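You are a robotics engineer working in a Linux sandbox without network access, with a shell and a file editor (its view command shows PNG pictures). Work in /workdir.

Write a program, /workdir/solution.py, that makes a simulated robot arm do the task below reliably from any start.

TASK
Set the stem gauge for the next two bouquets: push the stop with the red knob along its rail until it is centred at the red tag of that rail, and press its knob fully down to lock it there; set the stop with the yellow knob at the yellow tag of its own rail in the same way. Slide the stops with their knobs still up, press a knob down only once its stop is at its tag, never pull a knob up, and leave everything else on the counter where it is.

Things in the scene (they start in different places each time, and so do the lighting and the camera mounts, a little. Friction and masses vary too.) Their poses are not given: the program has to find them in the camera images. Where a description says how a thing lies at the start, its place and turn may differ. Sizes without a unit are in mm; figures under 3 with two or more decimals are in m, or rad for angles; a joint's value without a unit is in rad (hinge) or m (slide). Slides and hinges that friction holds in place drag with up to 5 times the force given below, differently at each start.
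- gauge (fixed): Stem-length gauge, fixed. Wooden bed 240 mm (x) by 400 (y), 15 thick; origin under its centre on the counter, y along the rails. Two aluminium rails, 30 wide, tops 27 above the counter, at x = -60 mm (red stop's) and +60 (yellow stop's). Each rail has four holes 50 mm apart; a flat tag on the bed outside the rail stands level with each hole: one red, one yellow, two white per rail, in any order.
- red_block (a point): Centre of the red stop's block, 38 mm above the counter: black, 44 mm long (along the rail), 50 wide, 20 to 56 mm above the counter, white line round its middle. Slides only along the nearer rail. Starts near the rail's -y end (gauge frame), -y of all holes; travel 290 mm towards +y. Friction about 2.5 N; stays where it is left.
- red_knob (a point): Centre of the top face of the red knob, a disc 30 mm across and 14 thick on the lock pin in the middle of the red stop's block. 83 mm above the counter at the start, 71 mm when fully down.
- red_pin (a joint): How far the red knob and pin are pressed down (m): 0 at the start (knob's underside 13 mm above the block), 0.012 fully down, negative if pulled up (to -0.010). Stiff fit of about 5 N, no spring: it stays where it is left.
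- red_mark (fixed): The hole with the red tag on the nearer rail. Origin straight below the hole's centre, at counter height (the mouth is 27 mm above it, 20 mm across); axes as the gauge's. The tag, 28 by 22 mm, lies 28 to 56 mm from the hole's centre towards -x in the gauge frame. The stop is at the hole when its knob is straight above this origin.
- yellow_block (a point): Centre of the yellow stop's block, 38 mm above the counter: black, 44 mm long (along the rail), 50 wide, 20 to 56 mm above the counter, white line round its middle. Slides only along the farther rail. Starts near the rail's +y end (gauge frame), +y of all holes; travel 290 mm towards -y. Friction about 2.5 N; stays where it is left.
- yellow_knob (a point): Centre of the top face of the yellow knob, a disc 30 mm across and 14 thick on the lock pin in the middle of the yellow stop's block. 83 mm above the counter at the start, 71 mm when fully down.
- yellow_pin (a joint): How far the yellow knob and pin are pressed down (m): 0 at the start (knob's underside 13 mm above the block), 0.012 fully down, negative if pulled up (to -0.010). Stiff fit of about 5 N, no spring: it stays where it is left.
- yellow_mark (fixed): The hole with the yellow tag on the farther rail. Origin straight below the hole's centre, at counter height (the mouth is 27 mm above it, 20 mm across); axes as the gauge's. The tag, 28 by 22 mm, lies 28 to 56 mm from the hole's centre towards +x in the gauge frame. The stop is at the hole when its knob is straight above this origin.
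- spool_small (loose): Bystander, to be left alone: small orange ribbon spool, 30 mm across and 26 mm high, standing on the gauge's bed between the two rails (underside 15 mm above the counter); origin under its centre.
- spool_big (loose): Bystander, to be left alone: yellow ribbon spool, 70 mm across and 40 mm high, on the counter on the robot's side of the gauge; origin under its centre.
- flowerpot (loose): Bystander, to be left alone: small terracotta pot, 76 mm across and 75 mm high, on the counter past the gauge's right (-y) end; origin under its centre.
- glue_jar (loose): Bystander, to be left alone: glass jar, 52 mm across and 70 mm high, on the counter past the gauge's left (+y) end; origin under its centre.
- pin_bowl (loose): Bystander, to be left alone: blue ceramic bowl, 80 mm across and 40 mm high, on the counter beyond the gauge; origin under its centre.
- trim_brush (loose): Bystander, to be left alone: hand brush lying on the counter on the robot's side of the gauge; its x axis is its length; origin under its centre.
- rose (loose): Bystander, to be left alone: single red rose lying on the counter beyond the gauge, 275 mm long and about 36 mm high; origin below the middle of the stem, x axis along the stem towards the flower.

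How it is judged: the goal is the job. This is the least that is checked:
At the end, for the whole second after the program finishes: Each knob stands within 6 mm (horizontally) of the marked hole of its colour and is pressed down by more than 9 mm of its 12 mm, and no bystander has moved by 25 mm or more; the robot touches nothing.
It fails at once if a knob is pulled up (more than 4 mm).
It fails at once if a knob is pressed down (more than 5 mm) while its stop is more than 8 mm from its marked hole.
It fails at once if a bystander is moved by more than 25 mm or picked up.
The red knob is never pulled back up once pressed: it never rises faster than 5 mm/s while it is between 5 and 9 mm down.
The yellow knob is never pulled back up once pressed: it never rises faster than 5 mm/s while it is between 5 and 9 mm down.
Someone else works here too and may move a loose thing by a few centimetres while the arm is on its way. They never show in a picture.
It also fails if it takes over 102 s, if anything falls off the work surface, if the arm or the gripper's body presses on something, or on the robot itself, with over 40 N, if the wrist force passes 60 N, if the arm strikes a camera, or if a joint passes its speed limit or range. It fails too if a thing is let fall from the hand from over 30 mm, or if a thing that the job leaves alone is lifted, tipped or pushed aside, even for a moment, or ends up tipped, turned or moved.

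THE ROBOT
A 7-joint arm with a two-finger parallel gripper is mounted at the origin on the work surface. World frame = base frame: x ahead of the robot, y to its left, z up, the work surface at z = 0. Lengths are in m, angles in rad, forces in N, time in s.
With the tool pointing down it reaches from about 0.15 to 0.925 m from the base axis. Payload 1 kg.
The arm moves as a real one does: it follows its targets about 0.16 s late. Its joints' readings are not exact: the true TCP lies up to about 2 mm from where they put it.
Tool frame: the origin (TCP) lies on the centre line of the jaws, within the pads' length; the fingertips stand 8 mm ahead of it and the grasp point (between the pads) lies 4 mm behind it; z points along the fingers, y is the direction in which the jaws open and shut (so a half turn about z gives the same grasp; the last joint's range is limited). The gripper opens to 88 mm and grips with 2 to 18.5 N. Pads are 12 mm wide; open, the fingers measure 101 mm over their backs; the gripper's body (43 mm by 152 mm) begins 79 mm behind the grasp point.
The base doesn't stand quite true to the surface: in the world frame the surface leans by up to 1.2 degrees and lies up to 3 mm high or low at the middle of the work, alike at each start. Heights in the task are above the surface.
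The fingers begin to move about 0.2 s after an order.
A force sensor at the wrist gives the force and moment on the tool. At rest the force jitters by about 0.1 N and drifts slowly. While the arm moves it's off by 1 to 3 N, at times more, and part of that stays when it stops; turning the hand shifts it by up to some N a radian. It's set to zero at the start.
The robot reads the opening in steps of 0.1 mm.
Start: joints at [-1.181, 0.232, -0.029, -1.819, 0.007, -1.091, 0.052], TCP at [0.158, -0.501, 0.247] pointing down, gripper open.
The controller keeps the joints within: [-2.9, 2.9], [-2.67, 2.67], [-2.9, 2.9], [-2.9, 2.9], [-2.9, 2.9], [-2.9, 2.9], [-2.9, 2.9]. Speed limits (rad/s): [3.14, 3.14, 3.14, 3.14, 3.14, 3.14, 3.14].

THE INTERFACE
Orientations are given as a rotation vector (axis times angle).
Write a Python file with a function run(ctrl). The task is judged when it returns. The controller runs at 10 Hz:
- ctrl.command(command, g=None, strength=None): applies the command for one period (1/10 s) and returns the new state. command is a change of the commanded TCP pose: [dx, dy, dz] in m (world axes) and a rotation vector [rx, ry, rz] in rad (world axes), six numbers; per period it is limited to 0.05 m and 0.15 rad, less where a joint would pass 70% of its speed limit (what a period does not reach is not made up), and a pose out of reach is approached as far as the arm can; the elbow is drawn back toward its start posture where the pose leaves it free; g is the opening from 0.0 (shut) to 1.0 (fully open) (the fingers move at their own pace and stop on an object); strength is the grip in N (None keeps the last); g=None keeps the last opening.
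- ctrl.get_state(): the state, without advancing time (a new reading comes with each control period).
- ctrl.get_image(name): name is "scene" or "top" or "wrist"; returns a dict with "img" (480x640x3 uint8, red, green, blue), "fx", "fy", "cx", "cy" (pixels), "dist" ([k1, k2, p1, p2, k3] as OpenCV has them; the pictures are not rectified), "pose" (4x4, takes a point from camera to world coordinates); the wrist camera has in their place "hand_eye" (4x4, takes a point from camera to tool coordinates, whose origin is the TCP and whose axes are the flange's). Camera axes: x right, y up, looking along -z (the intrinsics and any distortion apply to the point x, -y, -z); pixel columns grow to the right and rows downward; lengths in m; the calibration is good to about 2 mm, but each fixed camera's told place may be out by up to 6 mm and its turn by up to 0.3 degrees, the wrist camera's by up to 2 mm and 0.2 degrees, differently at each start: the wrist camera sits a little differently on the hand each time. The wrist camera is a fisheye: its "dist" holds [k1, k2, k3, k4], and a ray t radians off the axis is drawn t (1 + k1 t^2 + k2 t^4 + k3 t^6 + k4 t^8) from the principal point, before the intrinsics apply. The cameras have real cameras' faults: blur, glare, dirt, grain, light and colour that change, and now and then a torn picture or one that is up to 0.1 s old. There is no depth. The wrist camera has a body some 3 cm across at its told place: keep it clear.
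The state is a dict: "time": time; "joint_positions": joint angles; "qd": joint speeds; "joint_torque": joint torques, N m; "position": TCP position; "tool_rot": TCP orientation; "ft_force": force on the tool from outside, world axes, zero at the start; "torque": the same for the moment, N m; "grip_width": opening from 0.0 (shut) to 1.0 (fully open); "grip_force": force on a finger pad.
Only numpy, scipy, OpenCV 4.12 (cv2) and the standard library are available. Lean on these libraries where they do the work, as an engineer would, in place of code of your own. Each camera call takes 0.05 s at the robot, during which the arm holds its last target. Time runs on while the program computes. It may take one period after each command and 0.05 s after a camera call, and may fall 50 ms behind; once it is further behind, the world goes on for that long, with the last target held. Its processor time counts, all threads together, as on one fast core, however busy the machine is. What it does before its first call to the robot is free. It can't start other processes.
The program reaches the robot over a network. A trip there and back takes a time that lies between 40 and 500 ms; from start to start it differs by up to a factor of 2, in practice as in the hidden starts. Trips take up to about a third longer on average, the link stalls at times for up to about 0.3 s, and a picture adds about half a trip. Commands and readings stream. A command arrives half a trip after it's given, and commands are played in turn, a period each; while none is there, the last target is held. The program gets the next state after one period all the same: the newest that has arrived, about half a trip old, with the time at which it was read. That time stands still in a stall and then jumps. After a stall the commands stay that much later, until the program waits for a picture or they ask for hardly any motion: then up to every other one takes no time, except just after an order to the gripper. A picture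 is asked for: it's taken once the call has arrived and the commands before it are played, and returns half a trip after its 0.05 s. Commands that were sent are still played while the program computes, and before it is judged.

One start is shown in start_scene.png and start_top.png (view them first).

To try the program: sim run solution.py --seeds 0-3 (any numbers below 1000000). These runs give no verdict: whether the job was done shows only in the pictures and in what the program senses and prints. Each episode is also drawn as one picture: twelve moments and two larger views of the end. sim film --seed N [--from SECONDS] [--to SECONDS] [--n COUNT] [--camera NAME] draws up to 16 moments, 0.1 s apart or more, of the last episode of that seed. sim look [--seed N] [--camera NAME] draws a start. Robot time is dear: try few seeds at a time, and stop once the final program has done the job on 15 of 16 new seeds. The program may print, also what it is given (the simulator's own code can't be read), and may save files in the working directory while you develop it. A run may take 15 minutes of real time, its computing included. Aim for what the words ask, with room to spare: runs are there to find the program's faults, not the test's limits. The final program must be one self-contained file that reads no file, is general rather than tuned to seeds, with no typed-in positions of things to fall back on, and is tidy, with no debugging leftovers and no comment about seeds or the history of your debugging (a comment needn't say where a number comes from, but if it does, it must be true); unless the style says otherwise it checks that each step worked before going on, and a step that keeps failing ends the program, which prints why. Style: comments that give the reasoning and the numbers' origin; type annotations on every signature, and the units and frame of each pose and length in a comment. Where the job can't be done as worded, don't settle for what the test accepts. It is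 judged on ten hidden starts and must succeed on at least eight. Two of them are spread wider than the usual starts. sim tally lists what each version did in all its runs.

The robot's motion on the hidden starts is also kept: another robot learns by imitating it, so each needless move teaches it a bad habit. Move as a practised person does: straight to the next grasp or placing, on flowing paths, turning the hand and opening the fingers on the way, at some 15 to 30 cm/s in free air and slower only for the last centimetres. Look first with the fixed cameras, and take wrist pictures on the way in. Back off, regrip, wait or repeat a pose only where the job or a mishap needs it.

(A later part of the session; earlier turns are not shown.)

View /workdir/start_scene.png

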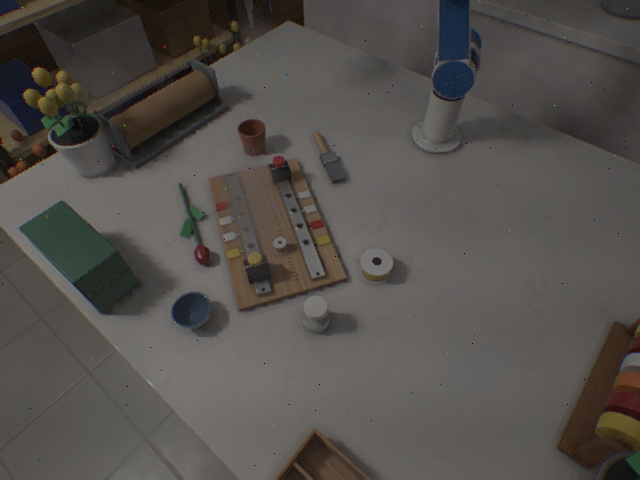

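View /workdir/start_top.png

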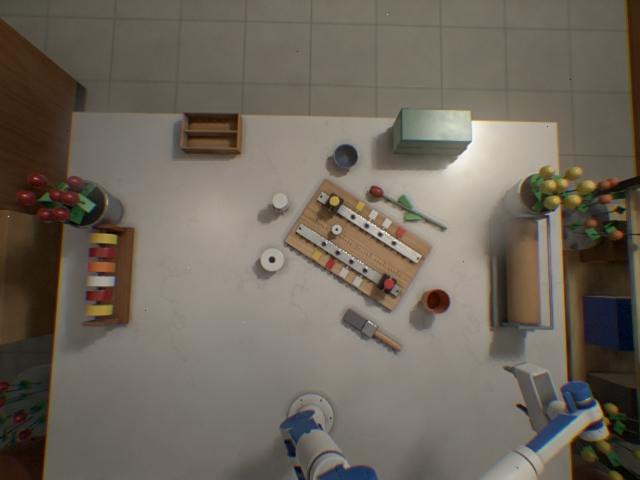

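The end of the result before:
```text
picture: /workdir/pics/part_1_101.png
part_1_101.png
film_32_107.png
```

```bash
cd /workdir; sim run solution.py --seeds 5000-5007 | grep -v drawn; python3 - <<'E'
import cv2,glob,numpy as np
fs=[glob.glob('/workdir/pics/film_*_%d.png'%s)[0] for s in [*range(100,108),*range(5000,5008)]]
t=[cv2.resize(cv2.imread(f)[790:1030,720:1040],None,fx=1.5,fy=1.5,interpolation=cv2.INTER_CUBIC) for f in fs]
cv2.imwrite('/workdir/m.png',np.vstack([np.hstack(t[i:i+4]) for i in range(0,16,4)]))
t=[cv2.resize(cv2.imread(f)[850:970,210:390],None,fx=2.6,fy=2.6,interpolation=cv2.INTER_CUBIC) for f in fs]
cv2.imwrite('/workdir/m2.png',np.vstack([np.hstack(t[i:i+4]) for i in range(0,16,4)]))
E
sim tally
```

View /workdir/pics/part_1_101.png

View /workdir/m.png

View /workdir/m2.png

```text
seed 5000: ran (18.58 s, 0.23 s of it while the program computed)
  peaks (forces smoothed over 0.04 s; joint_speed as a share of its limit): {'wrist_N': 26.13, 'joint_speed': 0.13}
  printed:
    The red stop is centred, 0.1 mm from its tag.
    The red knob slid down at 11 N and met its end stop, 0.1 mm from its tag.
    The yellow stop is centred, 0.1 mm from its tag.
    The yellow knob slid down at 12 N and met its end stop, 0.5 mm from its tag.
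    Both stops are set and locked.
seed 5001: ran (18.36 s, 0.14 s of it while the program computed)
  peaks (forces smoothed over 0.04 s; joint_speed as a share of its limit): {'wrist_N': 20.34, 'joint_speed': 0.14}
  printed:
    The red stop is centred, 0.4 mm from its tag.
    The red knob slid down at 7 N and met its end stop, 0.4 mm from its tag.
    The yellow stop is centred, 1.5 mm from its tag.
    The yellow knob slid down at 12 N and met its end stop, 1.2 mm from its tag.
    Both stops are set and locked.
seed 5002: ran (18.85 s, 0.23 s of it while the program computed)
  peaks (forces smoothed over 0.04 s; joint_speed as a share of its limit): {'wrist_N': 21.3, 'joint_speed': 0.17}
  printed:
    The red stop is centred, 0.7 mm from its tag.
    The red knob slid down at 6 N and met its end stop, 0.8 mm from its tag.
    The yellow stop is centred, 0.2 mm from its tag.
    The yellow knob slid down at 12 N and met its end stop, 0.6 mm from its tag.
    Both stops are set and locked.
seed 5003: ran (20.44 s, 0.23 s of it while the program computed)
  peaks (forces smoothed over 0.04 s; joint_speed as a share of its limit): {'wrist_N': 24.92, 'joint_speed': 0.15}
  printed:
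    The red stop is centred, 1.1 mm from its tag.
    The red knob slid down at 12 N and met its end stop, 1.2 mm from its tag.
    The yellow stop is centred, 0.4 mm from its tag.
    The yellow knob slid down at 12 N and met its end stop, 0.8 mm from its tag.
    Both stops are set and locked.
seed 5004: ran (19.51 s, 0.25 s of it while the program computed)
  peaks (forces smoothed over 0.04 s; joint_speed as a share of its limit): {'wrist_N': 22.38, 'joint_speed': 0.14}
  printed:
    The red stop is centred, 0.6 mm from its tag.
    The red knob slid down at 12 N and met its end stop, 0.6 mm from its tag.
    The yellow stop is centred, 0.6 mm from its tag.
    The yellow knob slid down at 10 N and met its end stop, 0.9 mm from its tag.
    Both stops are set and locked.
seed 5005: ran (20.23 s, 0.23 s of it while the program computed)
  peaks (forces smoothed over 0.04 s; joint_speed as a share of its limit): {'wrist_N': 24.56, 'joint_speed': 0.12}
  printed:
    The red stop is centred, 0.6 mm from its tag.
    The red knob slid down at 9 N and met its end stop, 0.7 mm from its tag.
    The yellow stop is centred, 1.0 mm from its tag.
    The yellow knob slid down at 12 N and met its end stop, 1.4 mm from its tag.
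    Both stops are set and locked.
seed 5006: ran (20.16 s, 0.18 s of it while the program computed)
  peaks (forces smoothed over 0.04 s; joint_speed as a share of its limit): {'wrist_N': 22.63, 'joint_speed': 0.12}
  printed:
    The red stop is centred, 1.1 mm from its tag.
    The red knob slid down at 8 N and met its end stop, 1.1 mm from its tag.
    The yellow stop is centred, 0.5 mm from its tag.
    The yellow knob slid down at 11 N and met its end stop, 0.9 mm from its tag.
    Both stops are set and locked.
seed 5007: ran (19.07 s, 0.17 s of it while the program computed)
  peaks (forces smoothed over 0.04 s; joint_speed as a share of its limit): {'wrist_N': 28.08, 'joint_speed': 0.15}
  printed:
    The red stop is centred, 0.3 mm from its tag.
    The red knob slid down at 12 N and met its end stop, 0.3 mm from its tag.
    The yellow stop is centred, 0.5 mm from its tag.
    The yellow knob slid down at 9 N and met its end stop, 0.4 mm from its tag.
    Both stops are set and locked.
8 run
version 1, probe.py: 1 runs, on seeds 0; peak wrist force 0 N, highest fall 0 mm, largest shift of a thing to be left alone 0 mm
version 2, probe.py: 9 runs, on seeds 1-9; peak wrist force 0 N, highest fall 0 mm, largest shift of a thing to be left alone 0 mm
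version 3, ex1.py: 1 runs, on seeds 1; peak wrist force 0 N, highest fall 0 mm, largest shift of a thing to be left alone 0 mm
version 4, dev.py: 1 runs, on seeds 2; peak wrist force 41 N, highest fall 0 mm, largest shift of a thing to be left alone 0 mm
version 5, dev.py: 1 runs, on seeds 2; peak wrist force 45 N, highest fall 0 mm, largest shift of a thing to be left alone 0 mm
version 6, dev.py: 4 runs, on seeds 1,3-5; peak wrist force 26 N, highest fall 0 mm, largest shift of a thing to be left alone 0 mm
version 7, dev.py: 6 runs, on seeds 4,6-7,9-11; peak wrist force 28 N, highest fall 0 mm, largest shift of a thing to be left alone 0 mm
version 8, dev.py: 1 runs, on seeds 12; peak wrist force 21 N, highest fall 0 mm, largest shift of a thing to be left alone 0 mm
version 9, solution.py as it stands: 16 runs, on seeds 100-107,5000-5007; peak wrist force 32 N, highest fall 0 mm, largest shift of a thing to be left alone 0 mm
```

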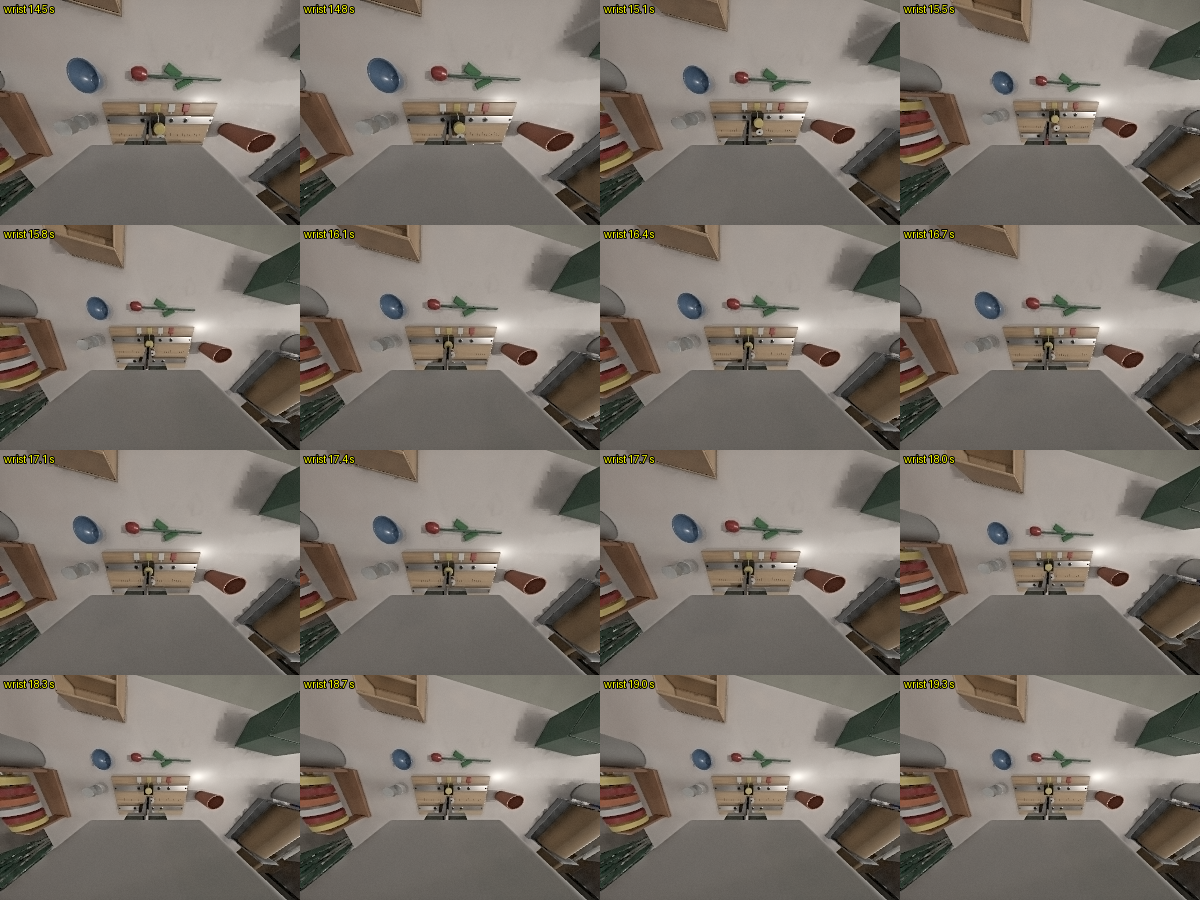

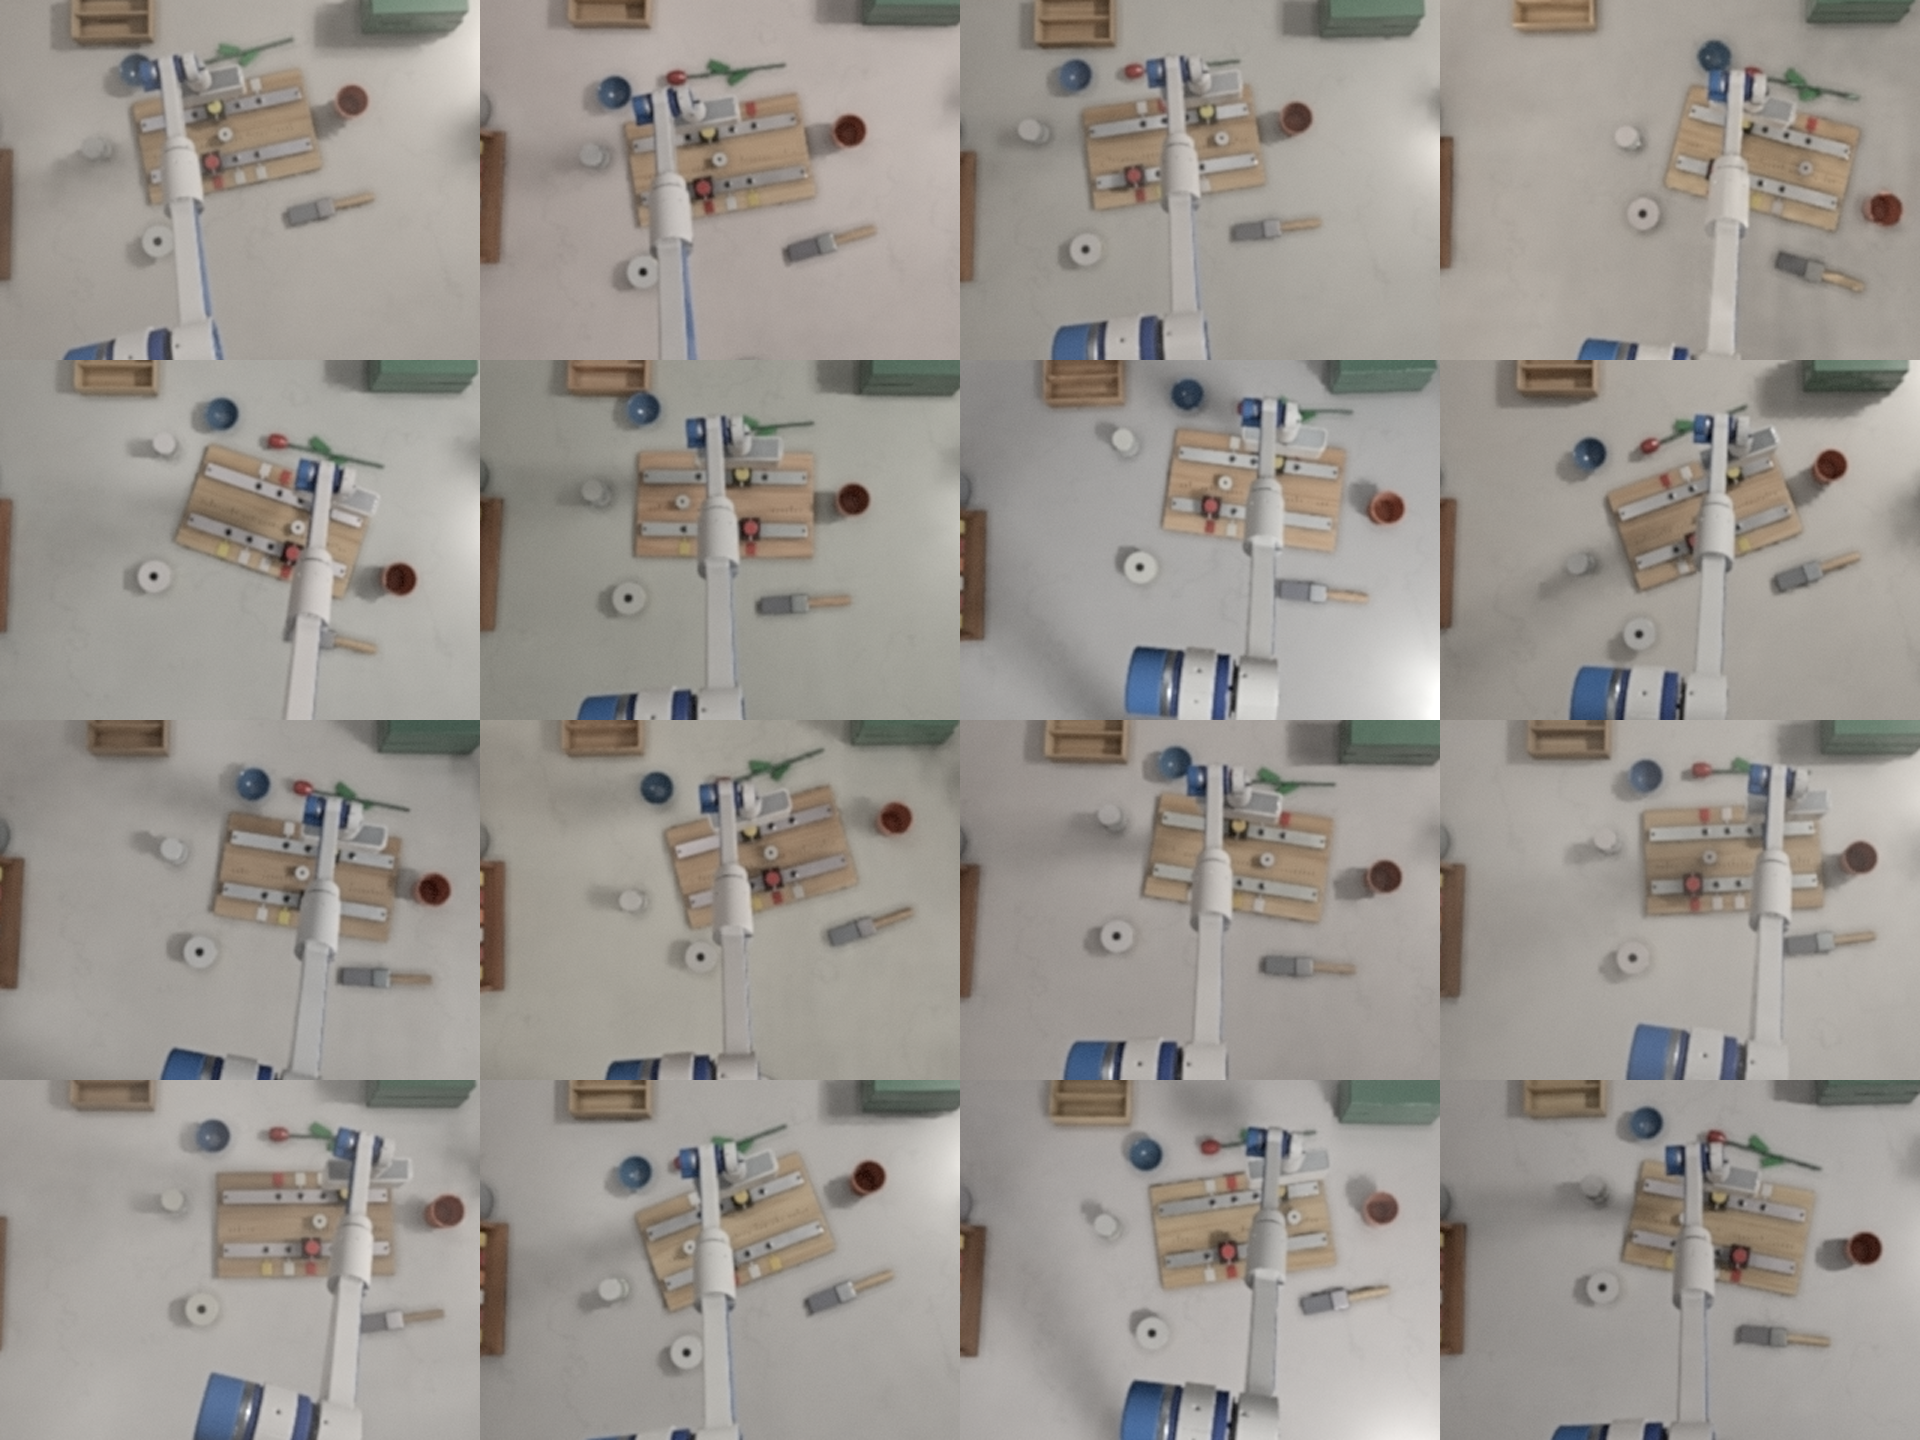

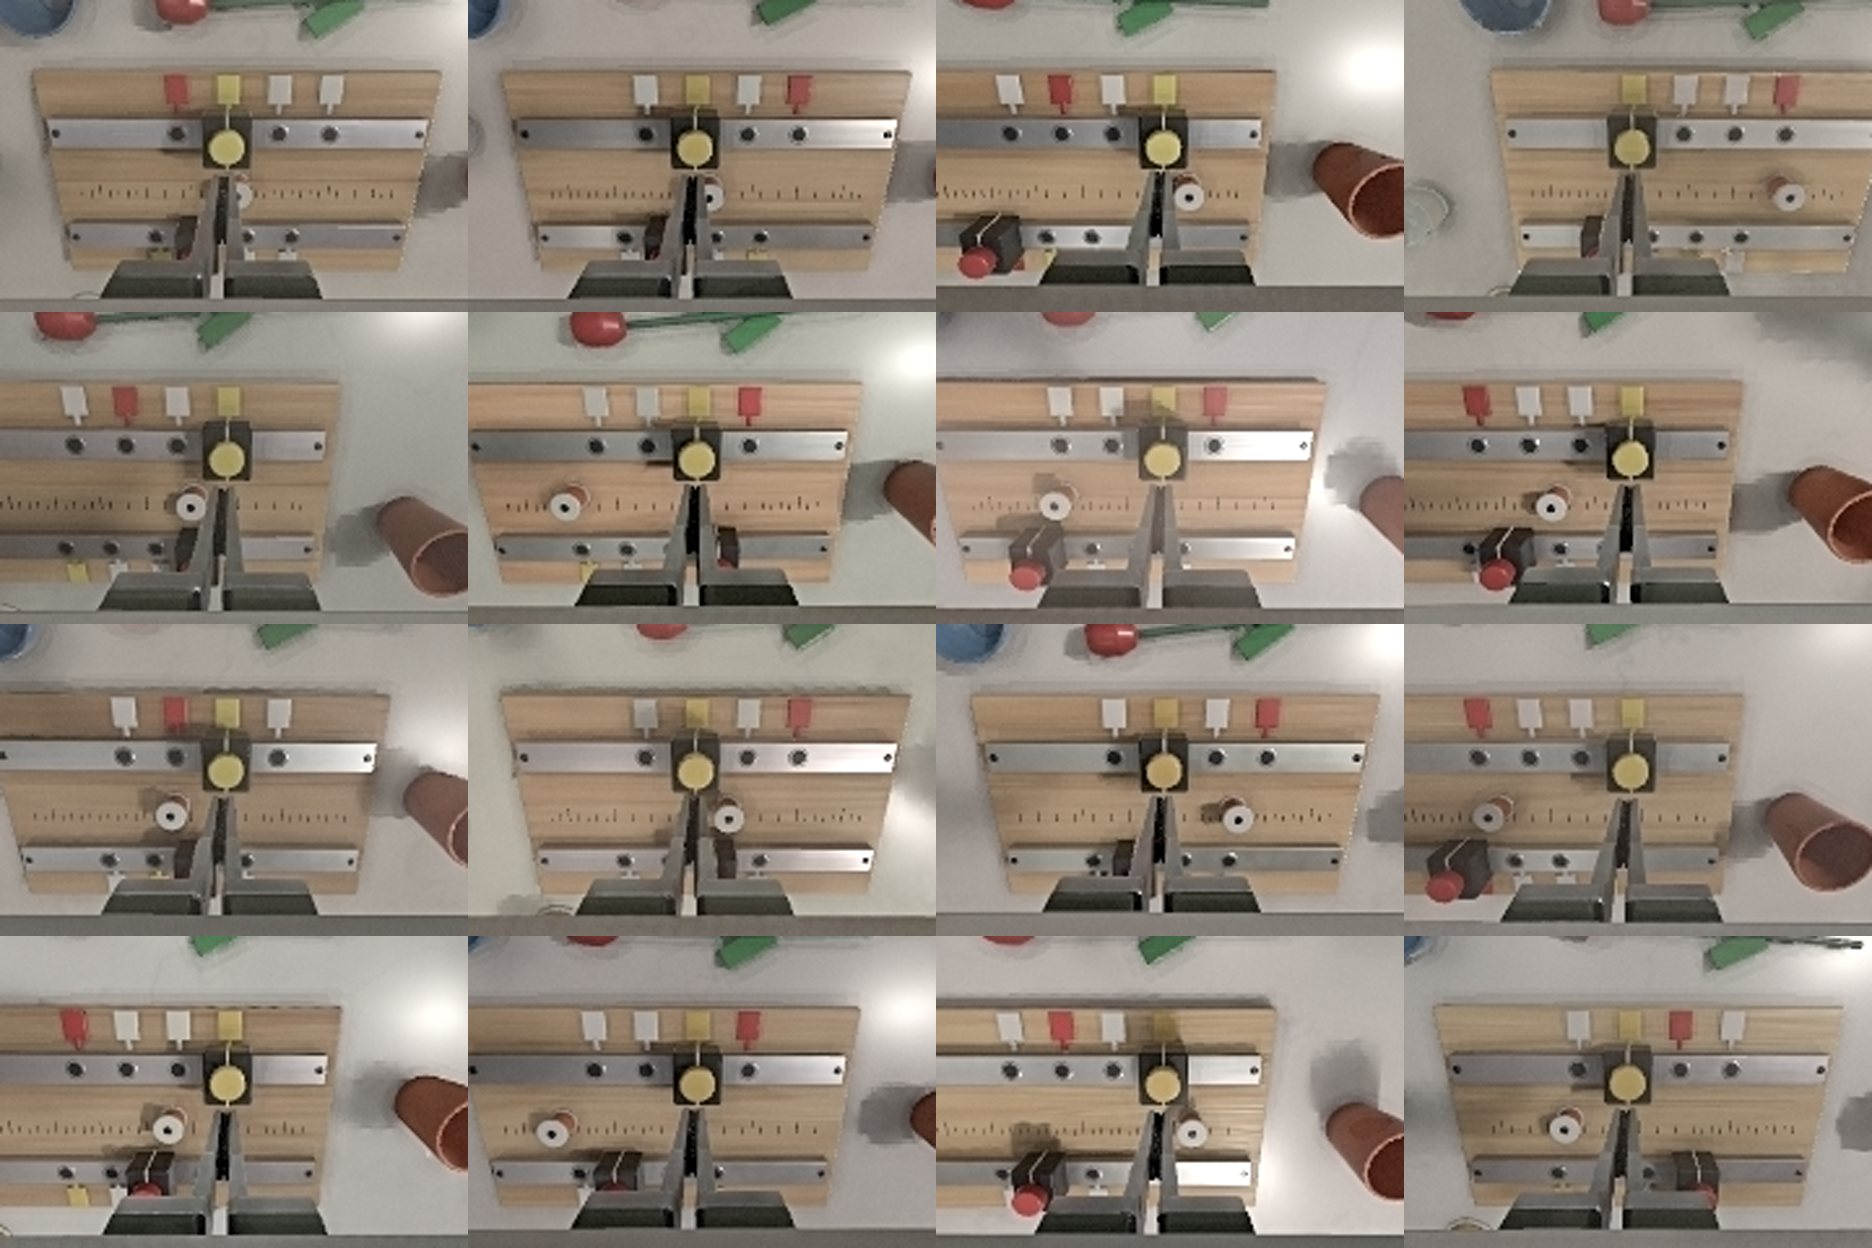

